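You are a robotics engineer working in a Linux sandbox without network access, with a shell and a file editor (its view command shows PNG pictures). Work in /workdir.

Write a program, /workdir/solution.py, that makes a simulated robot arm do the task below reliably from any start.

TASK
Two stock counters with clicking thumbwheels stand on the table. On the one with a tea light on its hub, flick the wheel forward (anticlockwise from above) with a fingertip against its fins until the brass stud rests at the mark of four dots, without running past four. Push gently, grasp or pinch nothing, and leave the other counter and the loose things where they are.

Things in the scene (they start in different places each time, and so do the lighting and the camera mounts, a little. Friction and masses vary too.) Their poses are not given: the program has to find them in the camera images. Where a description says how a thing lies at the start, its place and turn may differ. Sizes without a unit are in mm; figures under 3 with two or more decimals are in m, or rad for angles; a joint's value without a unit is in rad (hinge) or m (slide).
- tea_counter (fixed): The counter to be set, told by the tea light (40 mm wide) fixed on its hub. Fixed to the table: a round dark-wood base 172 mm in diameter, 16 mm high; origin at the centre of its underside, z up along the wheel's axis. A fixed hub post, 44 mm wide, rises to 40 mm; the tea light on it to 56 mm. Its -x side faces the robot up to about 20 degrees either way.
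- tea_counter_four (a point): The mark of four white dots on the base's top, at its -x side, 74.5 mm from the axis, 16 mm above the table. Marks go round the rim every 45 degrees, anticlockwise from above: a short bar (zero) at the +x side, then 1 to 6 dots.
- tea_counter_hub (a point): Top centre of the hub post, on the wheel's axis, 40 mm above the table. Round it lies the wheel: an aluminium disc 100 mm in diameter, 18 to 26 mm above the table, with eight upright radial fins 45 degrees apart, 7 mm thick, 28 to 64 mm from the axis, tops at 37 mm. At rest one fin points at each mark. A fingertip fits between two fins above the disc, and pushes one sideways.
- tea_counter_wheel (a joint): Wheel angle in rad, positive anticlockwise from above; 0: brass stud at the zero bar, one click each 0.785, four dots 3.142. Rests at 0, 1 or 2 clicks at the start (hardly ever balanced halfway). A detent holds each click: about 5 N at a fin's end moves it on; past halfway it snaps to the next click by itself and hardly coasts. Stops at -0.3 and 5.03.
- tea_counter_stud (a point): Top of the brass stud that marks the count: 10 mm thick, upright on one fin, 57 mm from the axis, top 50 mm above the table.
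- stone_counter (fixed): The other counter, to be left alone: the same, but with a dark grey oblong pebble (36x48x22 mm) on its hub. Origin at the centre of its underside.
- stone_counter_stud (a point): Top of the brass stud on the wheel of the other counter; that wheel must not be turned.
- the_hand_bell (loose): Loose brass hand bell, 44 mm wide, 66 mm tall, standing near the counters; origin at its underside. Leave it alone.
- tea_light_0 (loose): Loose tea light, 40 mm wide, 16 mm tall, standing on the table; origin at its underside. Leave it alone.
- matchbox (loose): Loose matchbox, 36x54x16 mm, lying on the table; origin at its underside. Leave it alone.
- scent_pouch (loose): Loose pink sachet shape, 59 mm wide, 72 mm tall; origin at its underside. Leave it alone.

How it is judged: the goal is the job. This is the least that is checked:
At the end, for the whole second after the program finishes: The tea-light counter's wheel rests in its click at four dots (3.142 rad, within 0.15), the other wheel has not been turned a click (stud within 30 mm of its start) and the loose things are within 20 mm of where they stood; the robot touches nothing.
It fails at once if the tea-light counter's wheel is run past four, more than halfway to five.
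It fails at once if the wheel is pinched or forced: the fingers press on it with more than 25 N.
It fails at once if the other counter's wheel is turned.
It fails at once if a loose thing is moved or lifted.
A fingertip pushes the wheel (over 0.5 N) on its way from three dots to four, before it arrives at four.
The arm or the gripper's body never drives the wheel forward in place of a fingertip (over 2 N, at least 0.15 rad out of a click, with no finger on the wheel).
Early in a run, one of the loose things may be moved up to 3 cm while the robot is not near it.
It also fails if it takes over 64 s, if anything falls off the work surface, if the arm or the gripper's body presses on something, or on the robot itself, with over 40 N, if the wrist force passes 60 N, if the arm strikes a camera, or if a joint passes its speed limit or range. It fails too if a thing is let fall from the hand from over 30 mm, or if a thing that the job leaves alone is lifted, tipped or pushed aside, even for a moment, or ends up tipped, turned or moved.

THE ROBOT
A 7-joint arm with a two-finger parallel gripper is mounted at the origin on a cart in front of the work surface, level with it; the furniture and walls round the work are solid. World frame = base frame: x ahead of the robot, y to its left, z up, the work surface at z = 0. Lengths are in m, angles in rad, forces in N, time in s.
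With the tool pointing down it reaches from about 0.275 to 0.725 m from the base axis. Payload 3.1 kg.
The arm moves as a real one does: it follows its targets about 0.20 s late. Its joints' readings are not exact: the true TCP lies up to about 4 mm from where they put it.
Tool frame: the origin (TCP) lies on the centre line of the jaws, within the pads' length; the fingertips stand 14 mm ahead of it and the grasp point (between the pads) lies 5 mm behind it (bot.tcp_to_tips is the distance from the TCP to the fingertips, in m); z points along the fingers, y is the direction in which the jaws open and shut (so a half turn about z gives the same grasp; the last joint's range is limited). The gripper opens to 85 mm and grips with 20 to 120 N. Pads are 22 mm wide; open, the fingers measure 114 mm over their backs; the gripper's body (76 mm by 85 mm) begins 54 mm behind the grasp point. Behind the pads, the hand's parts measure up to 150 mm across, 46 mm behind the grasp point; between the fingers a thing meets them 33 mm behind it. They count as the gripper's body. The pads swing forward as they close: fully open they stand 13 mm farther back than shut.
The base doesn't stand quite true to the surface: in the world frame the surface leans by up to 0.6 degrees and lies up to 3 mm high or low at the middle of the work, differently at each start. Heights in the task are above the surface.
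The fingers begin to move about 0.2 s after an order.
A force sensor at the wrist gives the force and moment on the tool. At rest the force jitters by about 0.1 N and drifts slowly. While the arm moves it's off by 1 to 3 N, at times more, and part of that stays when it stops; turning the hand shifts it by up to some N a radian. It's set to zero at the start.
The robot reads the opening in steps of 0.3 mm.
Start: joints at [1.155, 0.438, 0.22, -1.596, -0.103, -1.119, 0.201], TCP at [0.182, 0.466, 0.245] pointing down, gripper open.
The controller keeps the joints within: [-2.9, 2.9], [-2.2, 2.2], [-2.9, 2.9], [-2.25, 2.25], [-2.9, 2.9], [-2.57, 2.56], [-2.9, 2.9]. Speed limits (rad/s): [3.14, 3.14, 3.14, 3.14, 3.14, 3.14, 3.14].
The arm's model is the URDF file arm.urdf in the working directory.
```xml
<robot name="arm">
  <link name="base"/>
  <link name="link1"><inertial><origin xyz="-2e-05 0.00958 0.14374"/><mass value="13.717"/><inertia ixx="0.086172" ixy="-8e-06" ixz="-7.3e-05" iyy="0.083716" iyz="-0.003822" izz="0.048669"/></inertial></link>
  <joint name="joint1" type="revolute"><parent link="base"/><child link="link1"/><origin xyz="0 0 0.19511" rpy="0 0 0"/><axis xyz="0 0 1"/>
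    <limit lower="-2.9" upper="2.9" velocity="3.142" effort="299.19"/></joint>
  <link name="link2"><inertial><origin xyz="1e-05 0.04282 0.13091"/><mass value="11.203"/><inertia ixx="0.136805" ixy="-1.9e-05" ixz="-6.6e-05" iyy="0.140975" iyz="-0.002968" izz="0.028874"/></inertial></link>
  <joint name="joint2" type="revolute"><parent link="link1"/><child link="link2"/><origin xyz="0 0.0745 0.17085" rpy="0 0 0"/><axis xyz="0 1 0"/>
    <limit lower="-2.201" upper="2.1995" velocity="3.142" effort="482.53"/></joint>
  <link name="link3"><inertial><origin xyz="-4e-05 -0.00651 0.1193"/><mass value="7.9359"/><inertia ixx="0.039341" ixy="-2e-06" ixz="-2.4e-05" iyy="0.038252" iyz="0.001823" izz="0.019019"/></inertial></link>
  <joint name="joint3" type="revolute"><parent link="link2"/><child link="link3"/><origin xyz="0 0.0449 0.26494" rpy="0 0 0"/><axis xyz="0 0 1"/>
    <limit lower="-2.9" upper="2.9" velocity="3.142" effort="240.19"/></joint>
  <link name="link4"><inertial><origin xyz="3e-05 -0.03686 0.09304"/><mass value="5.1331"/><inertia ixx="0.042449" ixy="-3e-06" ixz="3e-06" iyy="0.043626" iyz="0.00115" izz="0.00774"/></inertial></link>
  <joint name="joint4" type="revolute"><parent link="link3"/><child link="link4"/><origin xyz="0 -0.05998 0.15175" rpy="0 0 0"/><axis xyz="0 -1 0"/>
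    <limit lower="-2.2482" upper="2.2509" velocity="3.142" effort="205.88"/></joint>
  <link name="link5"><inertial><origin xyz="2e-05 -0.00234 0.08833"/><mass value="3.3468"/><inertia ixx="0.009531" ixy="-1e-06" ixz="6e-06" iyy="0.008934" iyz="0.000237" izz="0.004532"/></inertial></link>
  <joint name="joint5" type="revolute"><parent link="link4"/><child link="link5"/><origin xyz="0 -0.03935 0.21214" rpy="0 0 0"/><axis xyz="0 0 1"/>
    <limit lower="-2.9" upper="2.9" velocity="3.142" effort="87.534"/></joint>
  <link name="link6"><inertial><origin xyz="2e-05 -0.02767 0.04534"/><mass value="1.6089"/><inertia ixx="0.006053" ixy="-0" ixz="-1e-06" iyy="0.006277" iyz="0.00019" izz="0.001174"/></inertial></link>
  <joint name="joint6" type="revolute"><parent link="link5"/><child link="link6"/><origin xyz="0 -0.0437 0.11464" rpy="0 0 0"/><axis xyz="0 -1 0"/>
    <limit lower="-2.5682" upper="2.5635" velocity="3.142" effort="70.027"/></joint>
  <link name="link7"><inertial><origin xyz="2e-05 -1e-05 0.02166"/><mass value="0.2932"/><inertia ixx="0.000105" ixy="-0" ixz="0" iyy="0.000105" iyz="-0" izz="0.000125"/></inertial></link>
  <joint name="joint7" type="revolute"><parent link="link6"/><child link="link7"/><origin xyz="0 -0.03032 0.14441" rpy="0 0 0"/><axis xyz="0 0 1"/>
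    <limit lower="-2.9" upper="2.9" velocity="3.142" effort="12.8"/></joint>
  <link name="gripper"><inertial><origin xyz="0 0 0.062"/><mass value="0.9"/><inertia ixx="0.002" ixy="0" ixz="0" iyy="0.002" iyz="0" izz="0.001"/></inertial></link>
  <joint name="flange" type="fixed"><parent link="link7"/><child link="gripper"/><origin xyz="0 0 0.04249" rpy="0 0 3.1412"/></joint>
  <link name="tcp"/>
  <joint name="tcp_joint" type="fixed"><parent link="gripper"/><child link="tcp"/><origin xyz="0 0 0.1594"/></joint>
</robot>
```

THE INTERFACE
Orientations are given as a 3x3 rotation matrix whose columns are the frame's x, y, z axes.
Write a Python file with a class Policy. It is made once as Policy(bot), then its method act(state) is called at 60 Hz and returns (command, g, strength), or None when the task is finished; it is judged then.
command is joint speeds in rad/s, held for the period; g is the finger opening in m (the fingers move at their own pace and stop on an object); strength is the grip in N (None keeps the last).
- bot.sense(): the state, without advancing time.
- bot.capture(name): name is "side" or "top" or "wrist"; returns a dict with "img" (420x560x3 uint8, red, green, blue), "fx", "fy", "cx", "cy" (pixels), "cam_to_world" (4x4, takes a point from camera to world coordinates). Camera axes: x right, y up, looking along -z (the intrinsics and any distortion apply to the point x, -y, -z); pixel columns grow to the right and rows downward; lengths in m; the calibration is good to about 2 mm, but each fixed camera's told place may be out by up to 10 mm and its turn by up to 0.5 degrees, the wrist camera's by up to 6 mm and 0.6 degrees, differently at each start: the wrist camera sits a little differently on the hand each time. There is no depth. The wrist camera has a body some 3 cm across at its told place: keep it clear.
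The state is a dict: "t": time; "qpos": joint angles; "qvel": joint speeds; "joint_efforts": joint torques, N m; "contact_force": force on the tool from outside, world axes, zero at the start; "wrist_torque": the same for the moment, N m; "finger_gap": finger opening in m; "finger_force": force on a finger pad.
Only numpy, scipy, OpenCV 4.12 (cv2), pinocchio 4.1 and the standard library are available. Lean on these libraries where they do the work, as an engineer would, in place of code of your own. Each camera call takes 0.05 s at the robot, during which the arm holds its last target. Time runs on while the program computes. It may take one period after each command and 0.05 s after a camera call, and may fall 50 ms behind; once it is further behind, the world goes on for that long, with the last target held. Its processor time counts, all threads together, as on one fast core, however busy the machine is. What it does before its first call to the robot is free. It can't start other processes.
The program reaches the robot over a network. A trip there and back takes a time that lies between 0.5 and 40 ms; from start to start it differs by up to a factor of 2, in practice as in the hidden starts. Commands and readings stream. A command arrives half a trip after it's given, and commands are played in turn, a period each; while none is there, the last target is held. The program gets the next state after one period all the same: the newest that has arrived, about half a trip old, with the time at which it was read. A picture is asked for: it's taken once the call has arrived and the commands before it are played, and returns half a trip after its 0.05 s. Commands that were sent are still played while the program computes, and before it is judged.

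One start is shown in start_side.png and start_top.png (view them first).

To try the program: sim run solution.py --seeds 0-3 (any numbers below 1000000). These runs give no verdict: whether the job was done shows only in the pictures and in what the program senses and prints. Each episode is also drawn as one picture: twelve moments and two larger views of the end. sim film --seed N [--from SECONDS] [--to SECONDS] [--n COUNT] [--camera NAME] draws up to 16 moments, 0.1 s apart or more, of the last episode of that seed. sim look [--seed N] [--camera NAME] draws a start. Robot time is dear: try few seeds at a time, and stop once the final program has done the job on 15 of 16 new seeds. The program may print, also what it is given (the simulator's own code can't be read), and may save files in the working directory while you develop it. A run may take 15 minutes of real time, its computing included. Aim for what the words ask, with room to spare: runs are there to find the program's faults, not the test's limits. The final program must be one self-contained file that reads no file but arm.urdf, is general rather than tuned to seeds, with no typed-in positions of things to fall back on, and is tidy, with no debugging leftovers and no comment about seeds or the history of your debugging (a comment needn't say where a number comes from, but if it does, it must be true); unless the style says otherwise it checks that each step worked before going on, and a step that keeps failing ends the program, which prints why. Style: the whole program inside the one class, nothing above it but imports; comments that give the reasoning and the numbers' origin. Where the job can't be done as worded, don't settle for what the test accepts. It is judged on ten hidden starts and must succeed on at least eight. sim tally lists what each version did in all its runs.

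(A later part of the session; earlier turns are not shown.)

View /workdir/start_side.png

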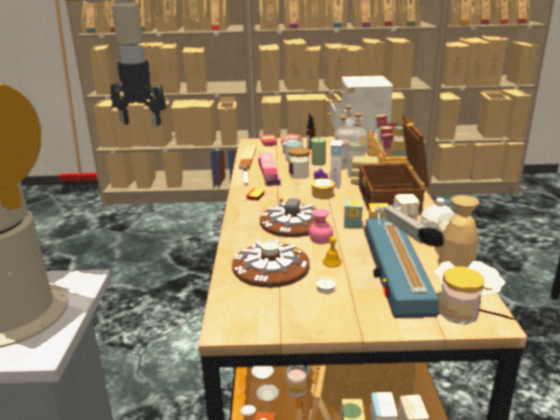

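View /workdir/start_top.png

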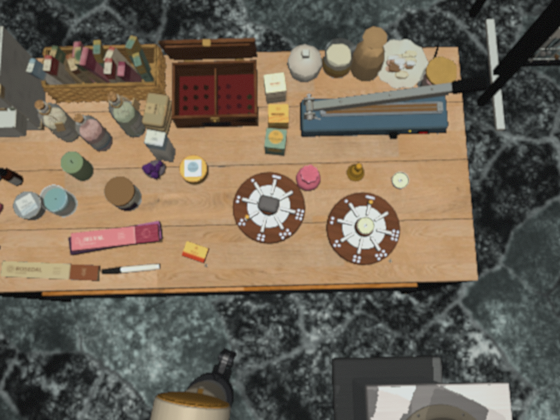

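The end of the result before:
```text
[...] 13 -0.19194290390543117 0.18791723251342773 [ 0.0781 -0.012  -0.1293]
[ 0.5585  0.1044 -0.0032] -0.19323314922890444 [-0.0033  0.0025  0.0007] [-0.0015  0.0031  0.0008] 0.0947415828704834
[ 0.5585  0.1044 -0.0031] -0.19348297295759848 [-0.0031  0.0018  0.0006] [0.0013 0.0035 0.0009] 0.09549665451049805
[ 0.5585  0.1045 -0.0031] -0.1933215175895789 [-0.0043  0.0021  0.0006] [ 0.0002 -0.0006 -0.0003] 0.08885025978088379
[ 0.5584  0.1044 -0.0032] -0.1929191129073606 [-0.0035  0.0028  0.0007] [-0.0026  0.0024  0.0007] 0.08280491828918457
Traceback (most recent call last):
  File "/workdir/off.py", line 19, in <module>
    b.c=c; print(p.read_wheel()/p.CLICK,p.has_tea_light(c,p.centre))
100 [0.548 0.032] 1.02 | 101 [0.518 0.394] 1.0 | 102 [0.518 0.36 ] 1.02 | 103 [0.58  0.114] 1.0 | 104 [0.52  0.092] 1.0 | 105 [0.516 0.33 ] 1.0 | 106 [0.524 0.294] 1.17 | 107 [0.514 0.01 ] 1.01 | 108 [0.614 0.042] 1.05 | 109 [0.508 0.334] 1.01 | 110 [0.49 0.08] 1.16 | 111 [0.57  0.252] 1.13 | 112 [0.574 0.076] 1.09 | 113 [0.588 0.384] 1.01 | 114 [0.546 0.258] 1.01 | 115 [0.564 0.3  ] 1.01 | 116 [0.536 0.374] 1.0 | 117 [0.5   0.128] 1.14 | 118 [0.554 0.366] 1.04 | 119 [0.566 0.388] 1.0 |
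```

```bash
cd /workdir; sim run solution.py --seeds 113,200-203 | grep -v -E "printed"
```

```text
seed 113: ran (30.52 s)
  peaks (forces smoothed over 0.04 s; joint_speed as a share of its limit): {'wrist_N': 9.64, 'joint_speed': 0.44}
    14.2 s: stud at 2.00 clicks
    21.7 s: stud at 3.00 clicks
    29.2 s: stud at 4.00 clicks
    Done: the stud rests at four dots.
seed 200: ran (37.03 s)
  peaks (forces smoothed over 0.04 s; joint_speed as a share of its limit): {'wrist_N': 11.44, 'joint_speed': 0.44}
    14.6 s: stud at 1.00 clicks
    21.6 s: stud at 2.00 clicks
    28.7 s: stud at 3.00 clicks
    35.7 s: stud at 4.00 clicks
    Done: the stud rests at four dots.
seed 201: ran (30.01 s)
  peaks (forces smoothed over 0.04 s; joint_speed as a share of its limit): {'wrist_N': 12.46, 'joint_speed': 0.43}
    14.5 s: stud at 1.98 clicks
    21.6 s: stud at 3.00 clicks
    28.7 s: stud at 4.01 clicks
    Done: the stud rests at four dots.
seed 202: ran (29.79 s)
  peaks (forces smoothed over 0.04 s; joint_speed as a share of its limit): {'wrist_N': 12.64, 'joint_speed': 0.44}
    14.4 s: stud at 1.99 clicks
    21.4 s: stud at 2.99 clicks
    28.4 s: stud at 4.00 clicks
    Done: the stud rests at four dots.
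seed 203: ran (43.38 s)
  peaks (forces smoothed over 0.04 s; joint_speed as a share of its limit): {'wrist_N': 11.73, 'joint_speed': 0.44}
    13.7 s: stud at -0.00 clicks
    20.8 s: stud at 0.99 clicks
    27.9 s: stud at 1.99 clicks
    34.9 s: stud at 2.99 clicks
    42.0 s: stud at 4.01 clicks
    Done: the stud rests at four dots.
seed 113 drawn, picture: /workdir/pics/film_49_113.png
seed 200 drawn, picture: /workdir/pics/film_49_200.png
seed 201 drawn, picture: /workdir/pics/film_49_201.png
seed 202 drawn, picture: /workdir/pics/film_49_202.png
seed 203 drawn, picture: /workdir/pics/film_49_203.png
5 run
```

View /workdir/pics/film_49_203.png

```bash
cd /workdir; sim film --seed 202 --from 23.4 --to 27.4 --n 12 --camera wrist; cat solution.py | sed -n 1,200p
```

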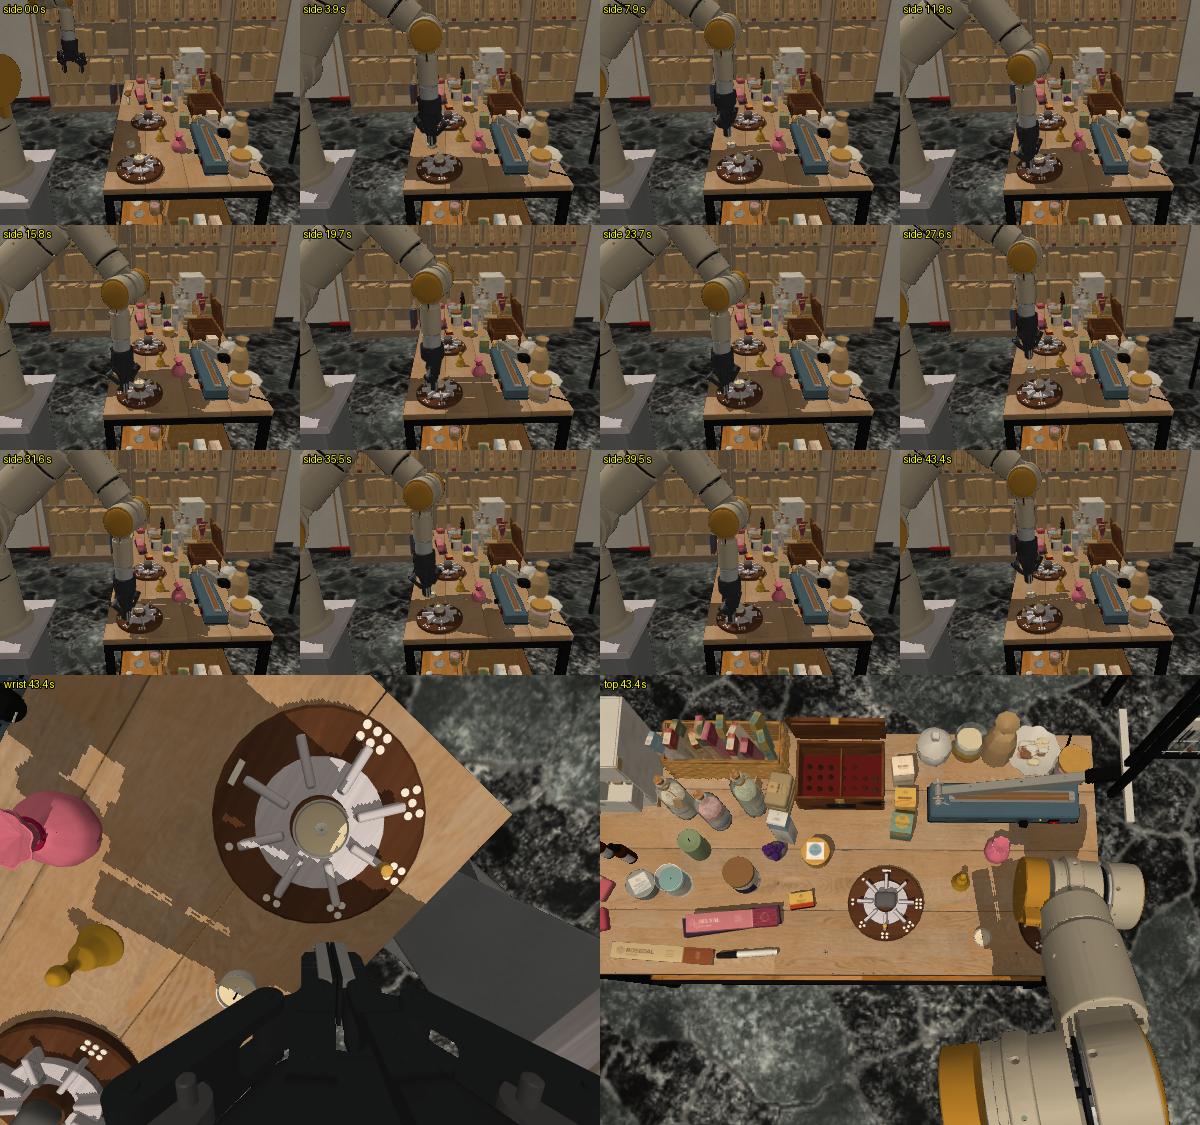

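```text
picture: /workdir/pics/part_1_202.png
import cv2
import numpy as np
import pinocchio as pin
from scipy.optimize import least_squares
from scipy.spatial import cKDTree
from scipy.spatial.transform import Rotation


class Policy:
    """Sets the tea-light counter to four dots, one click per flick.

    1. The top camera finds both counters and tells which one carries the tea light.
    2. Three wrist pictures of the rim's dots give its pose and the camera's mount error.
    3. A light touch on a fin's top gives the height.
    4. Until the stud is seen at four: put the shut fingertips in a gap between two fins,
       carry them 45 degrees round the axis, lift them out and look again.

    The steps are generators that yield one joint-speed command per period. A step that
    cannot succeed raises RuntimeError; the hand then rises and the reason is printed.
    """

    DT = 1 / 60
    TIME_LIMIT = 64.0
    JOINT_LIMITS = np.array([2.9, 2.2, 2.9, 2.25, 2.9, 2.56, 2.9])
    MAX_JOINT_SPEED = 2.0       # two thirds of the arm's limit
    SETTLE = 0.45               # a little over twice the arm's 0.2 s lag
    FINGER_GAP = 0.001          # as good as shut, without the pads pressing on each other
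    GRIP = 20.0                 # the gripper's least

    # The counter, from the task's description; heights are above the table.
    CLICK = np.pi / 4
    GOAL = 4
    IN_CLICK = 0.15
    BASE_R, BASE_TOP = 0.086, 0.016
    DISC_R, DISC_TOP = 0.050, 0.026
    FIN_TOP = 0.037
    STUD_R, STUD_TOP = 0.057, 0.050
    LIGHT_TOP = 0.056
    # Dot centres of each mark in mm, (from the axis, along the rim), measured in wrist
    # pictures and scaled so that the four dots centre on the given 74.5 mm.
    MARKS = {
        1: [(74, 0)],
        2: [(74, -5), (74, 5)],
        3: [(70.5, -5), (70.5, 5), (78.5, 0)],
        4: [(70.5, -5), (70.5, 5), (78.5, -5), (78.5, 5)],
        5: [(70.5, -9), (70.5, 9), (75, 0), (79.5, -9), (79.5, 9)],
        6: [(70.5, -9), (70.5, 0), (70.5, 9), (79.5, -9), (79.5, 0), (79.5, 9)],
    }

    # Fingertip heights above the table.
    VIEW_HEIGHT = 0.130         # the whole counter is in view; loose things are 72 mm at most
    HOVER_HEIGHT = 0.065        # over the stud and the tea light
    PUSH_HEIGHT = 0.030         # 4 mm over the disc, 7 mm down the fin's side
    # With the axis this far ahead of the fingertips, they hide none of the dots.
    VIEW_OFFSET = 0.058
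    SURVEY_TURNS = (2.0, 1.0, 0.0)      # the hand's yaws, from the yaw for checking
    # At 59 mm from the axis the 22 mm pads have about 7 mm of room on either side, and
    # their leading corner meets the fin some 10 mm short of its end.
    PUSH_R = 0.059

    # Limits on the change of wrist force. Creeping keeps the sensor's error small, so the
    # touch can be light. A flick was measured to peak near 10 N; 25 N would be forcing it.
    TOUCH_FORCE = 2.0
    BUMP_FORCE = 6.0
    PUSH_FORCE = 17.0

    def __init__(self, bot):
        self.bot = bot
        self.model = pin.buildModelFromUrdf("arm.urdf")
        self.data = self.model.createData()
        self.tcp = self.model.getFrameId("tcp")
        self.dots = np.array([
            Rotation.from_euler("z", mark * self.CLICK).apply([r / 1000, t / 1000, 0])
            for mark, dots in self.MARKS.items() for r, t in dots])
        self.centre = None          # the wheel's axis at table level
        self.heading = None         # direction of the zero bar from the axis
        self.mount = np.eye(4)      # correction to the wrist camera's told pose
        self.state = bot.sense()
        self.target = np.array(self.state["qpos"])
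        self.script = self.run()

    def act(self, state):
        self.state = state
        speed = next(self.script, None)
        if speed is None:
            return None
        self.target = self.target + speed * self.DT
        return speed, self.FINGER_GAP, self.GRIP

    # ------------------------------------------------------------------ the job

    def run(self):
        try:
            yield from self.set_counter()
        except RuntimeError as reason:
            print(f"Stopped: {reason}")
            tip, yaw = self.tip_pose(self.target)
            if tip[2] < self.HOVER_HEIGHT:
                yield from self.move([*tip[:2], self.HOVER_HEIGHT + 0.015], yaw, 1.0)
            yield from self.wait(self.SETTLE)

    def set_counter(self):
        self.centre = yield from self.with_retries(self.find_tea_counter)

        # The first joint readings can lie several mrad from the controller's own target.
        # Once the arm has moved and come to rest they agree, so take the target from there.
        yield from self.go_to_view(self.check_yaw() + self.SURVEY_TURNS[0])
        yield from self.wait(self.SETTLE)
        self.target = np.array(self.state["qpos"])

        yield from self.survey()
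        wheel = yield from self.with_retries(self.read_wheel)
        yield from self.touch_fin(wheel)

        misses = 0
        wanted = None
        while True:
            yield from self.go_to_view(self.check_yaw())
            wheel = yield from self.with_retries(self.read_wheel)
            print(f"{self.state['t']:.1f} s: stud at {wheel / self.CLICK:.2f} clicks")
            if abs(wheel - self.GOAL * self.CLICK) < self.IN_CLICK:
                print("Done: the stud rests at four dots.")
                return
            if wheel > self.GOAL * self.CLICK:
                raise RuntimeError("the stud is past four dots")
            if wanted is not None and wheel < wanted * self.CLICK - self.IN_CLICK:
                misses += 1
                if misses == 3:
                    raise RuntimeError("three flicks failed to move the wheel on")
                # The height has the least room for error, so take it afresh.
                yield from self.touch_fin(wheel)
            if self.state["t"] > self.TIME_LIMIT - 9:       # a flick and a look take 7.5 s
                raise RuntimeError("no time is left for another flick and a look")
            wanted = int(np.floor((wheel + self.IN_CLICK) / self.CLICK)) + 1
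            yield from self.flick(wheel, wanted)

    def with_retries(self, look):
        """Runs a camera step, on up to three pictures."""
        for _ in range(2):
            try:
                return look()
            except RuntimeError:
                yield from self.wait(0.3)
        return look()

    def survey(self):
        """Finds the counter's pose from three sides.

        The mount's error turns with the hand while the counter stays put, so views that
        are 2 rad apart separate the two.
        """
        views = []
        for turn in self.SURVEY_TURNS:
            yield from self.go_to_view(self.check_yaw() + turn)
            views.append((yield from self.with_retries(self.match_dots)))
        self.fit_counter(views)
        if max(self.hub_brightness(view[0], self.centre) for view in views) < 0.75:
            raise RuntimeError("from close up there is no tea light on this hub")

    def touch_fin(self, wheel):
        """Takes the height from a fin's top.

        Turning the hand reveals nothing of the camera's error along the fingers (up to
        6 mm), and there are only 11 mm between the disc and the fins' tops.
        """
        angle = self.working_gap(wheel) + self.CLICK / 2
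        radius, reach = 0.052, 0.011        # pads wholly over the fin; search +-11 mm
        for _ in range(2):
            yield from self.move(*self.at_wheel(angle, radius, self.HOVER_HEIGHT))
            yield from self.move(*self.at_wheel(angle, radius, self.FIN_TOP + reach))
            yield from self.wait(self.SETTLE)
            # At 5 mm/s the arm's lag carries the fingertips only about 1 mm further.
            start, yaw = self.tip_pose(self.target)
            touched = yield from self.follow(
                lambda u: (start - [0, 0, 2 * reach * u], yaw), 2 * reach / 0.005,
                self.TOUCH_FORCE, eased=False)
            height = self.tip_pose(self.state["qpos"])[0][2]
            yield from self.rise(0.7, brisk=True)
            if touched:
                self.centre[2] = height - self.FIN_TOP
                return
        raise RuntimeError("the fingertips did not find the fin's top")

    def flick(self, wheel, wanted):
        """Carries the fingertips from the middle of a gap to where it is one click on.

        The room in the gap makes the fin lag, so the fingertips take it past halfway but
        never as far as the next click; the detent does the rest. The stroke is slow (3 s),
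        which keeps it gentle and gives the force limit time to act.
        """
        start = self.working_gap(wheel)
        sweep = wanted * self.CLICK - self.snapped(wheel)

        def place(u, height=self.PUSH_HEIGHT):
            return self.at_wheel(start + u * sweep, self.PUSH_R, height)

        yield from self.move(*place(0, self.HOVER_HEIGHT))
        yield from self.move(*place(0, self.FIN_TOP + 0.005), 0.5)
        yield from self.wait(0.25)
        if (yield from self.move(*place(0), 0.9, self.BUMP_FORCE)):
```

View /workdir/pics/part_1_202.png

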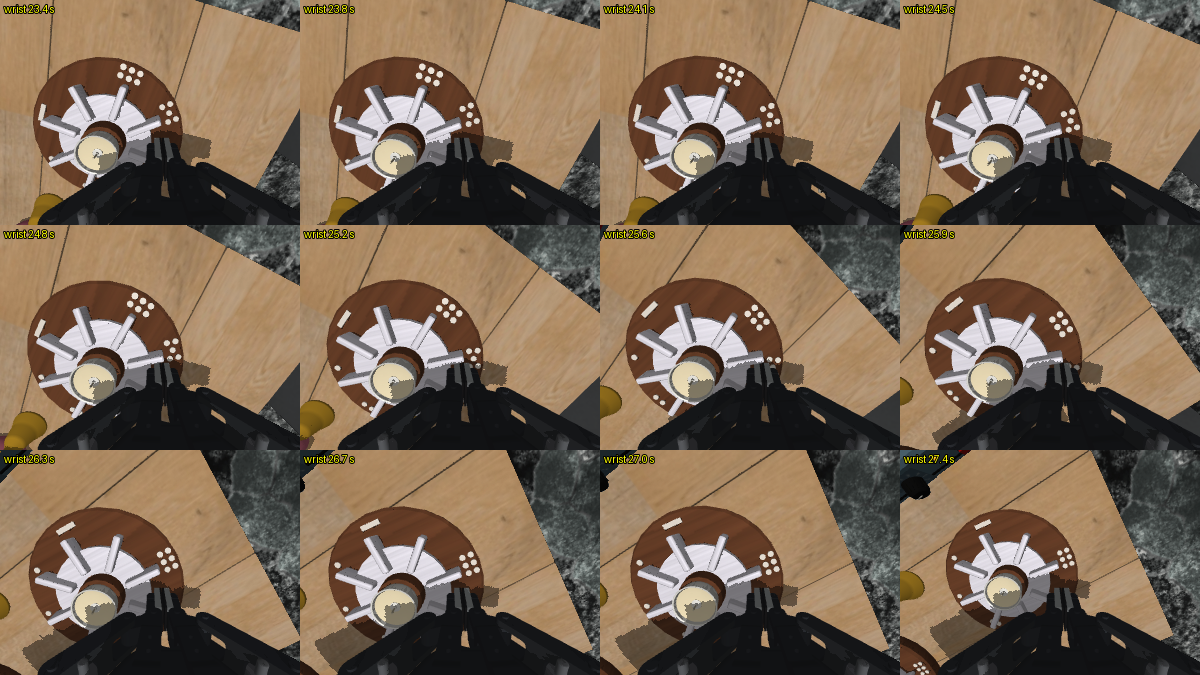

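```bash
cd /workdir; sim run solution.py --seeds 204-209 | grep -v -E "printed|drawn"
```

```text
seed 204: ran (29.05 s)
  peaks (forces smoothed over 0.04 s; joint_speed as a share of its limit): {'wrist_N': 9.61, 'joint_speed': 0.43}
    13.7 s: stud at 1.99 clicks
    20.7 s: stud at 3.00 clicks
    27.7 s: stud at 4.00 clicks
    Done: the stud rests at four dots.
seed 205: ran (37.95 s, 0.08 s of it while the program computed)
  peaks (forces smoothed over 0.04 s; joint_speed as a share of its limit): {'wrist_N': 12.42, 'joint_speed': 0.42}
    15.4 s: stud at 0.99 clicks
    22.5 s: stud at 2.00 clicks
    29.5 s: stud at 3.00 clicks
    36.6 s: stud at 4.01 clicks
    Done: the stud rests at four dots.
seed 206: ran (43.48 s, 0.1 s of it while the program computed)
  peaks (forces smoothed over 0.04 s; joint_speed as a share of its limit): {'wrist_N': 9.37, 'joint_speed': 0.44}
    13.4 s: stud at -0.00 clicks
    20.6 s: stud at 1.00 clicks
    27.8 s: stud at 2.00 clicks
    34.9 s: stud at 3.00 clicks
    42.1 s: stud at 4.01 clicks
    Done: the stud rests at four dots.
seed 207: ran (30.54 s, 0.05 s of it while the program computed)
  peaks (forces smoothed over 0.04 s; joint_speed as a share of its limit): {'wrist_N': 10.05, 'joint_speed': 0.45}
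    15.0 s: stud at 1.99 clicks
    22.1 s: stud at 2.99 clicks
    29.2 s: stud at 4.00 clicks
    Done: the stud rests at four dots.
seed 208: ran (45.03 s)
  peaks (forces smoothed over 0.04 s; joint_speed as a share of its limit): {'wrist_N': 11.5, 'joint_speed': 0.43}
    15.4 s: stud at -0.01 clicks
    22.5 s: stud at 1.00 clicks
    29.6 s: stud at 2.00 clicks
    36.6 s: stud at 3.01 clicks
    43.7 s: stud at 4.01 clicks
    Done: the stud rests at four dots.
seed 209: ran (37.12 s)
  peaks (forces smoothed over 0.04 s; joint_speed as a share of its limit): {'wrist_N': 9.78, 'joint_speed': 0.44}
    13.8 s: stud at 1.01 clicks
    21.1 s: stud at 2.00 clicks
    28.4 s: stud at 3.00 clicks
    35.8 s: stud at 4.00 clicks
    Done: the stud rests at four dots.
6 run
```

```bash
cd /workdir; sim run solution.py --seeds 210-215 | grep -v -E "printed|drawn"; sim tally solution.py; python - <<'E'
import cv2,glob,numpy as np
R=[]
for s in range(200,216):
    im=cv2.imread(glob.glob(f'pics/film_*_{s}.png')[-1]); w=cv2.resize(im[675:,:600],(400,300))
    a=cv2.resize(im[90:200,90:230],(200,150)); b=cv2.resize(im[540:650,990:1130],(200,150))
    t=np.hstack([w,np.vstack([a,b])]).copy(); cv2.putText(t,str(s),(330,20),0,.7,(0,255,0),2); R.append(t)
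cv2.imwrite('m.png',np.vstack([np.hstack(R[i:i+4]) for i in range(0,16,4)]))
E
```

View /workdir/m.png

```text
seed 210: ran (28.97 s)
  peaks (forces smoothed over 0.04 s; joint_speed as a share of its limit): {'wrist_N': 10.25, 'joint_speed': 0.44}
    13.6 s: stud at 2.00 clicks
    20.6 s: stud at 3.00 clicks
    27.6 s: stud at 4.00 clicks
    Done: the stud rests at four dots.
seed 211: ran (37.05 s, 0.05 s of it while the program computed)
  peaks (forces smoothed over 0.04 s; joint_speed as a share of its limit): {'wrist_N': 12.04, 'joint_speed': 0.44}
    14.6 s: stud at 0.99 clicks
    21.6 s: stud at 1.99 clicks
    28.6 s: stud at 3.00 clicks
    35.7 s: stud at 4.01 clicks
    Done: the stud rests at four dots.
seed 212: ran (29.12 s, 0.05 s of it while the program computed)
  peaks (forces smoothed over 0.04 s; joint_speed as a share of its limit): {'wrist_N': 9.98, 'joint_speed': 0.44}
    13.8 s: stud at 2.00 clicks
    20.8 s: stud at 3.00 clicks
    27.8 s: stud at 4.00 clicks
    Done: the stud rests at four dots.
seed 213: ran (44.25 s)
  peaks (forces smoothed over 0.04 s; joint_speed as a share of its limit): {'wrist_N': 9.92, 'joint_speed': 0.44}
    13.6 s: stud at 0.00 clicks
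    20.9 s: stud at 1.00 clicks
    28.2 s: stud at 2.01 clicks
    35.6 s: stud at 3.01 clicks
    42.9 s: stud at 4.01 clicks
    Done: the stud rests at four dots.
seed 214: ran (30.32 s)
  peaks (forces smoothed over 0.04 s; joint_speed as a share of its limit): {'wrist_N': 10.29, 'joint_speed': 0.44}
    14.8 s: stud at 1.99 clicks
    21.9 s: stud at 3.00 clicks
    29.0 s: stud at 4.01 clicks
    Done: the stud rests at four dots.
seed 215: ran (42.68 s)
  peaks (forces smoothed over 0.04 s; joint_speed as a share of its limit): {'wrist_N': 10.06, 'joint_speed': 0.45}
    13.0 s: stud at -0.01 clicks
    20.1 s: stud at 0.98 clicks
    27.2 s: stud at 1.98 clicks
    34.2 s: stud at 2.99 clicks
    41.3 s: stud at 4.01 clicks
    Done: the stud rests at four dots.
6 run
version 1, probe.py: 1 runs, on seeds 0; peak wrist force 0 N, highest fall 0 mm, largest shift of a thing to be left alone 0 mm
version 2, probe.py: 3 runs, on seeds 0-2; peak wrist force 1 N, highest fall 0 mm, largest shift of a thing to be left alone 0 mm
version 3, probe2.py: 1 runs, on seeds 1; peak wrist force 11 N, highest fall 0 mm, largest shift of a thing to be left alone 0 mm
version 4, dbg.py: 2 runs, on seeds 0-1; peak wrist force 13 N, highest fall 0 mm, largest shift of a thing to be left alone 0 mm
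version 5, dbg.py: 3 runs, on seeds 0,2-3; peak wrist force 10 N, highest fall 0 mm, largest shift of a thing to be left alone 0 mm
version 6, dbg.py: 1 runs, on seeds 1; peak wrist force 10 N, highest fall 0 mm, largest shift of a thing to be left alone 0 mm
version 7, solution.py: 4 runs, on seeds 100-103; peak wrist force 1 N, highest fall 0 mm, largest shift of a thing to be left alone 0 mm
version 8, grab.py: 20 runs, on seeds 100-119; peak wrist force 0 N, highest fall 0 mm, largest shift of a thing to be left alone 0 mm
version 9, dbg.py: 9 runs, on seeds 100,102-103,106,110-111,114,116-117; peak wrist force 1 N, highest fall 0 mm, largest shift of a thing to be left alone 0 mm
version 10, solution.py as it stands: 17 runs, on seeds 113,200-215; peak wrist force 13 N, highest fall 0 mm, largest shift of a thing to be left alone 0 mm
```

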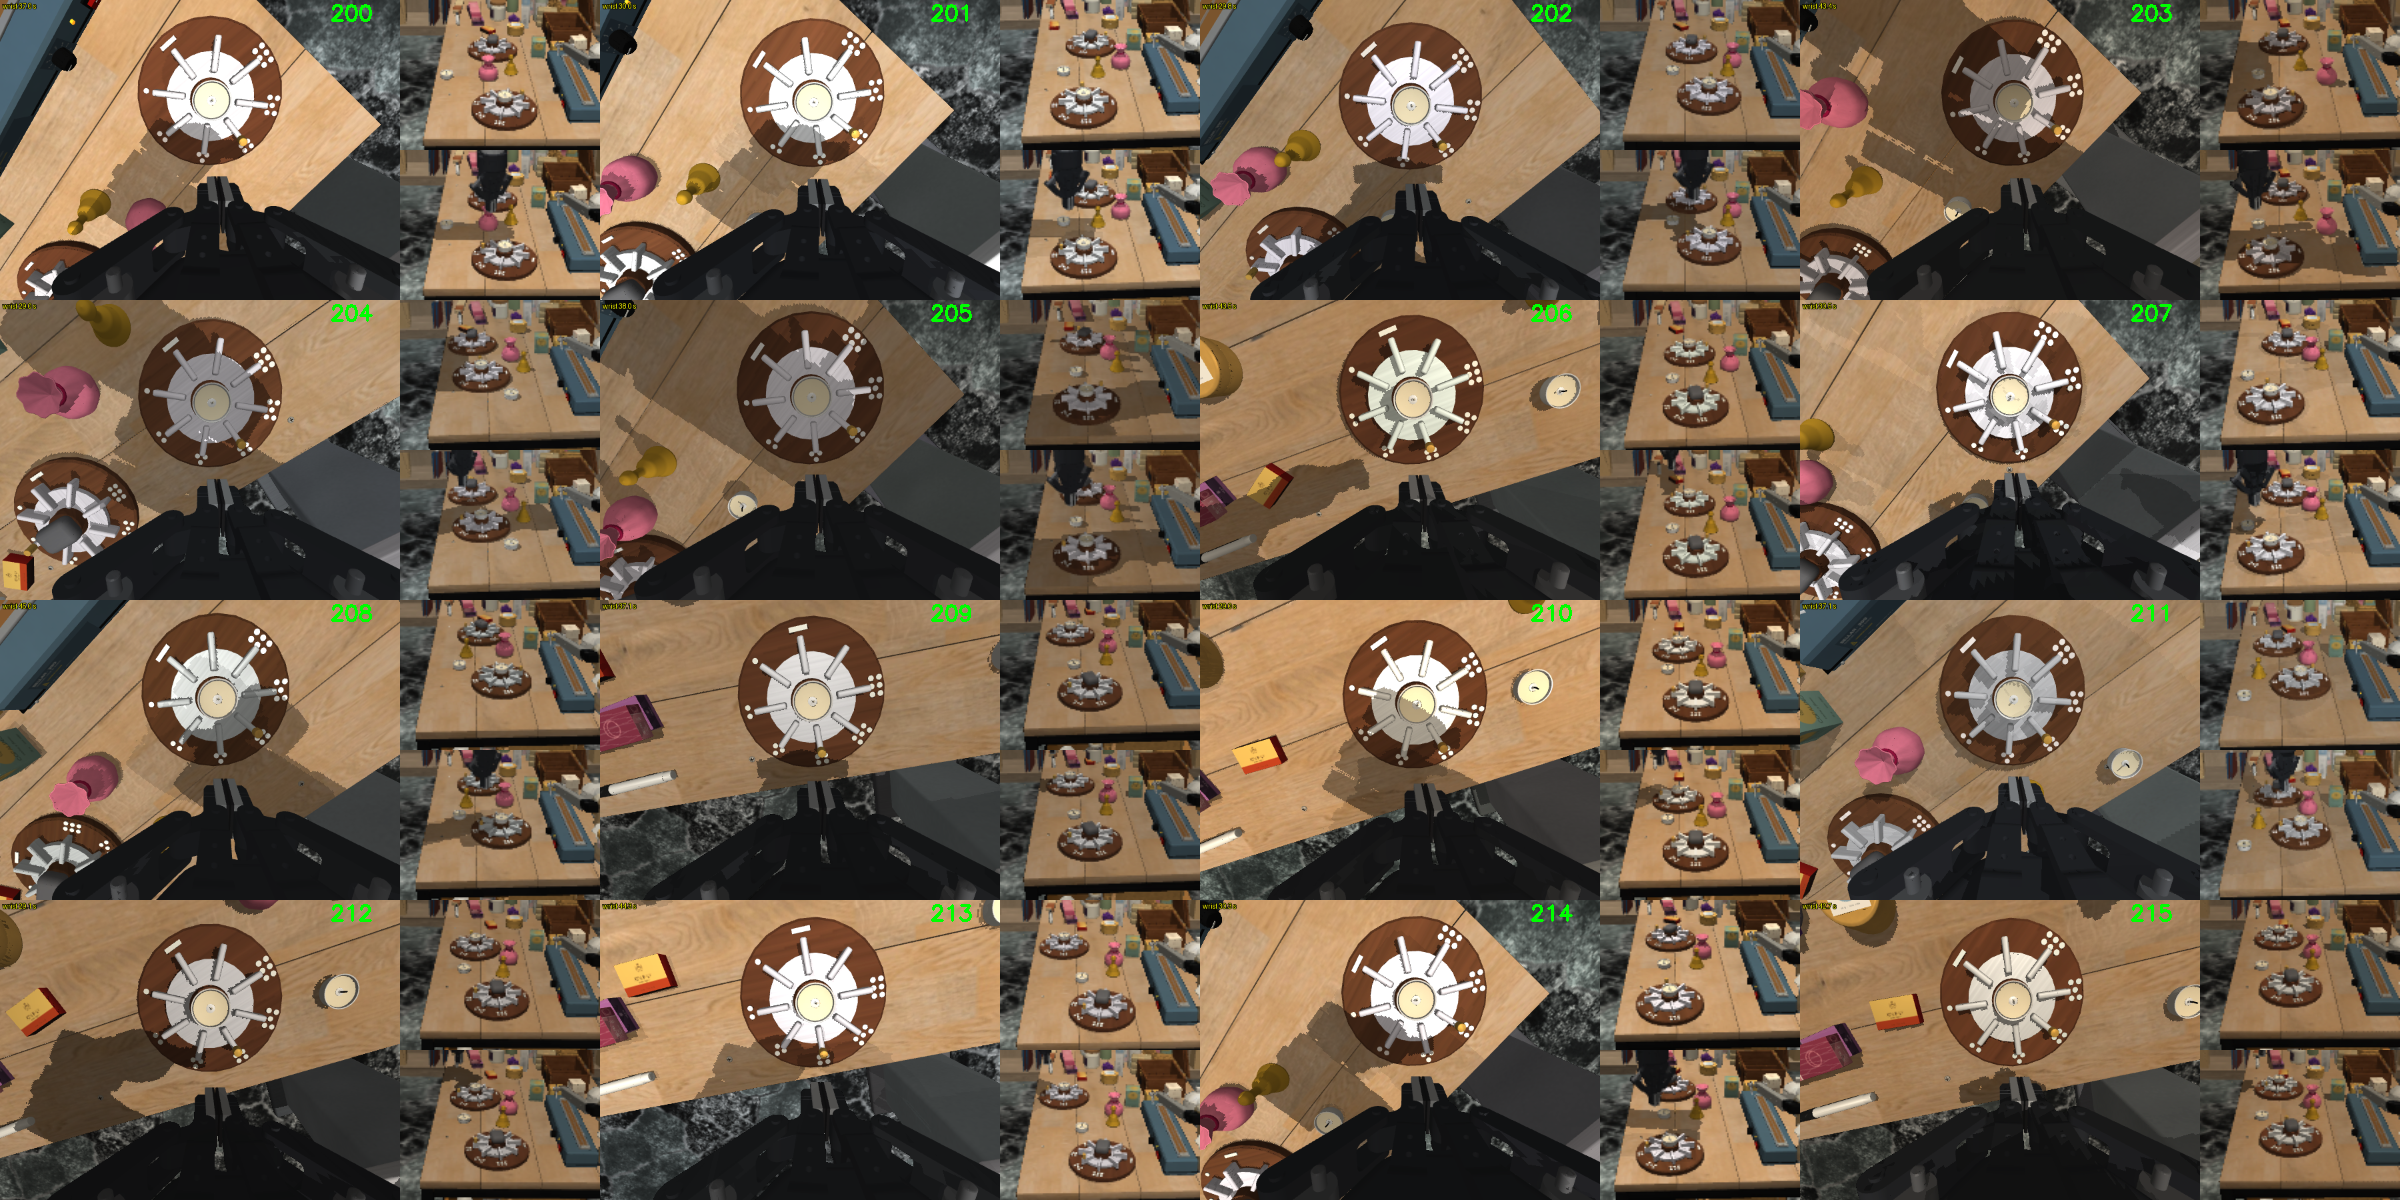

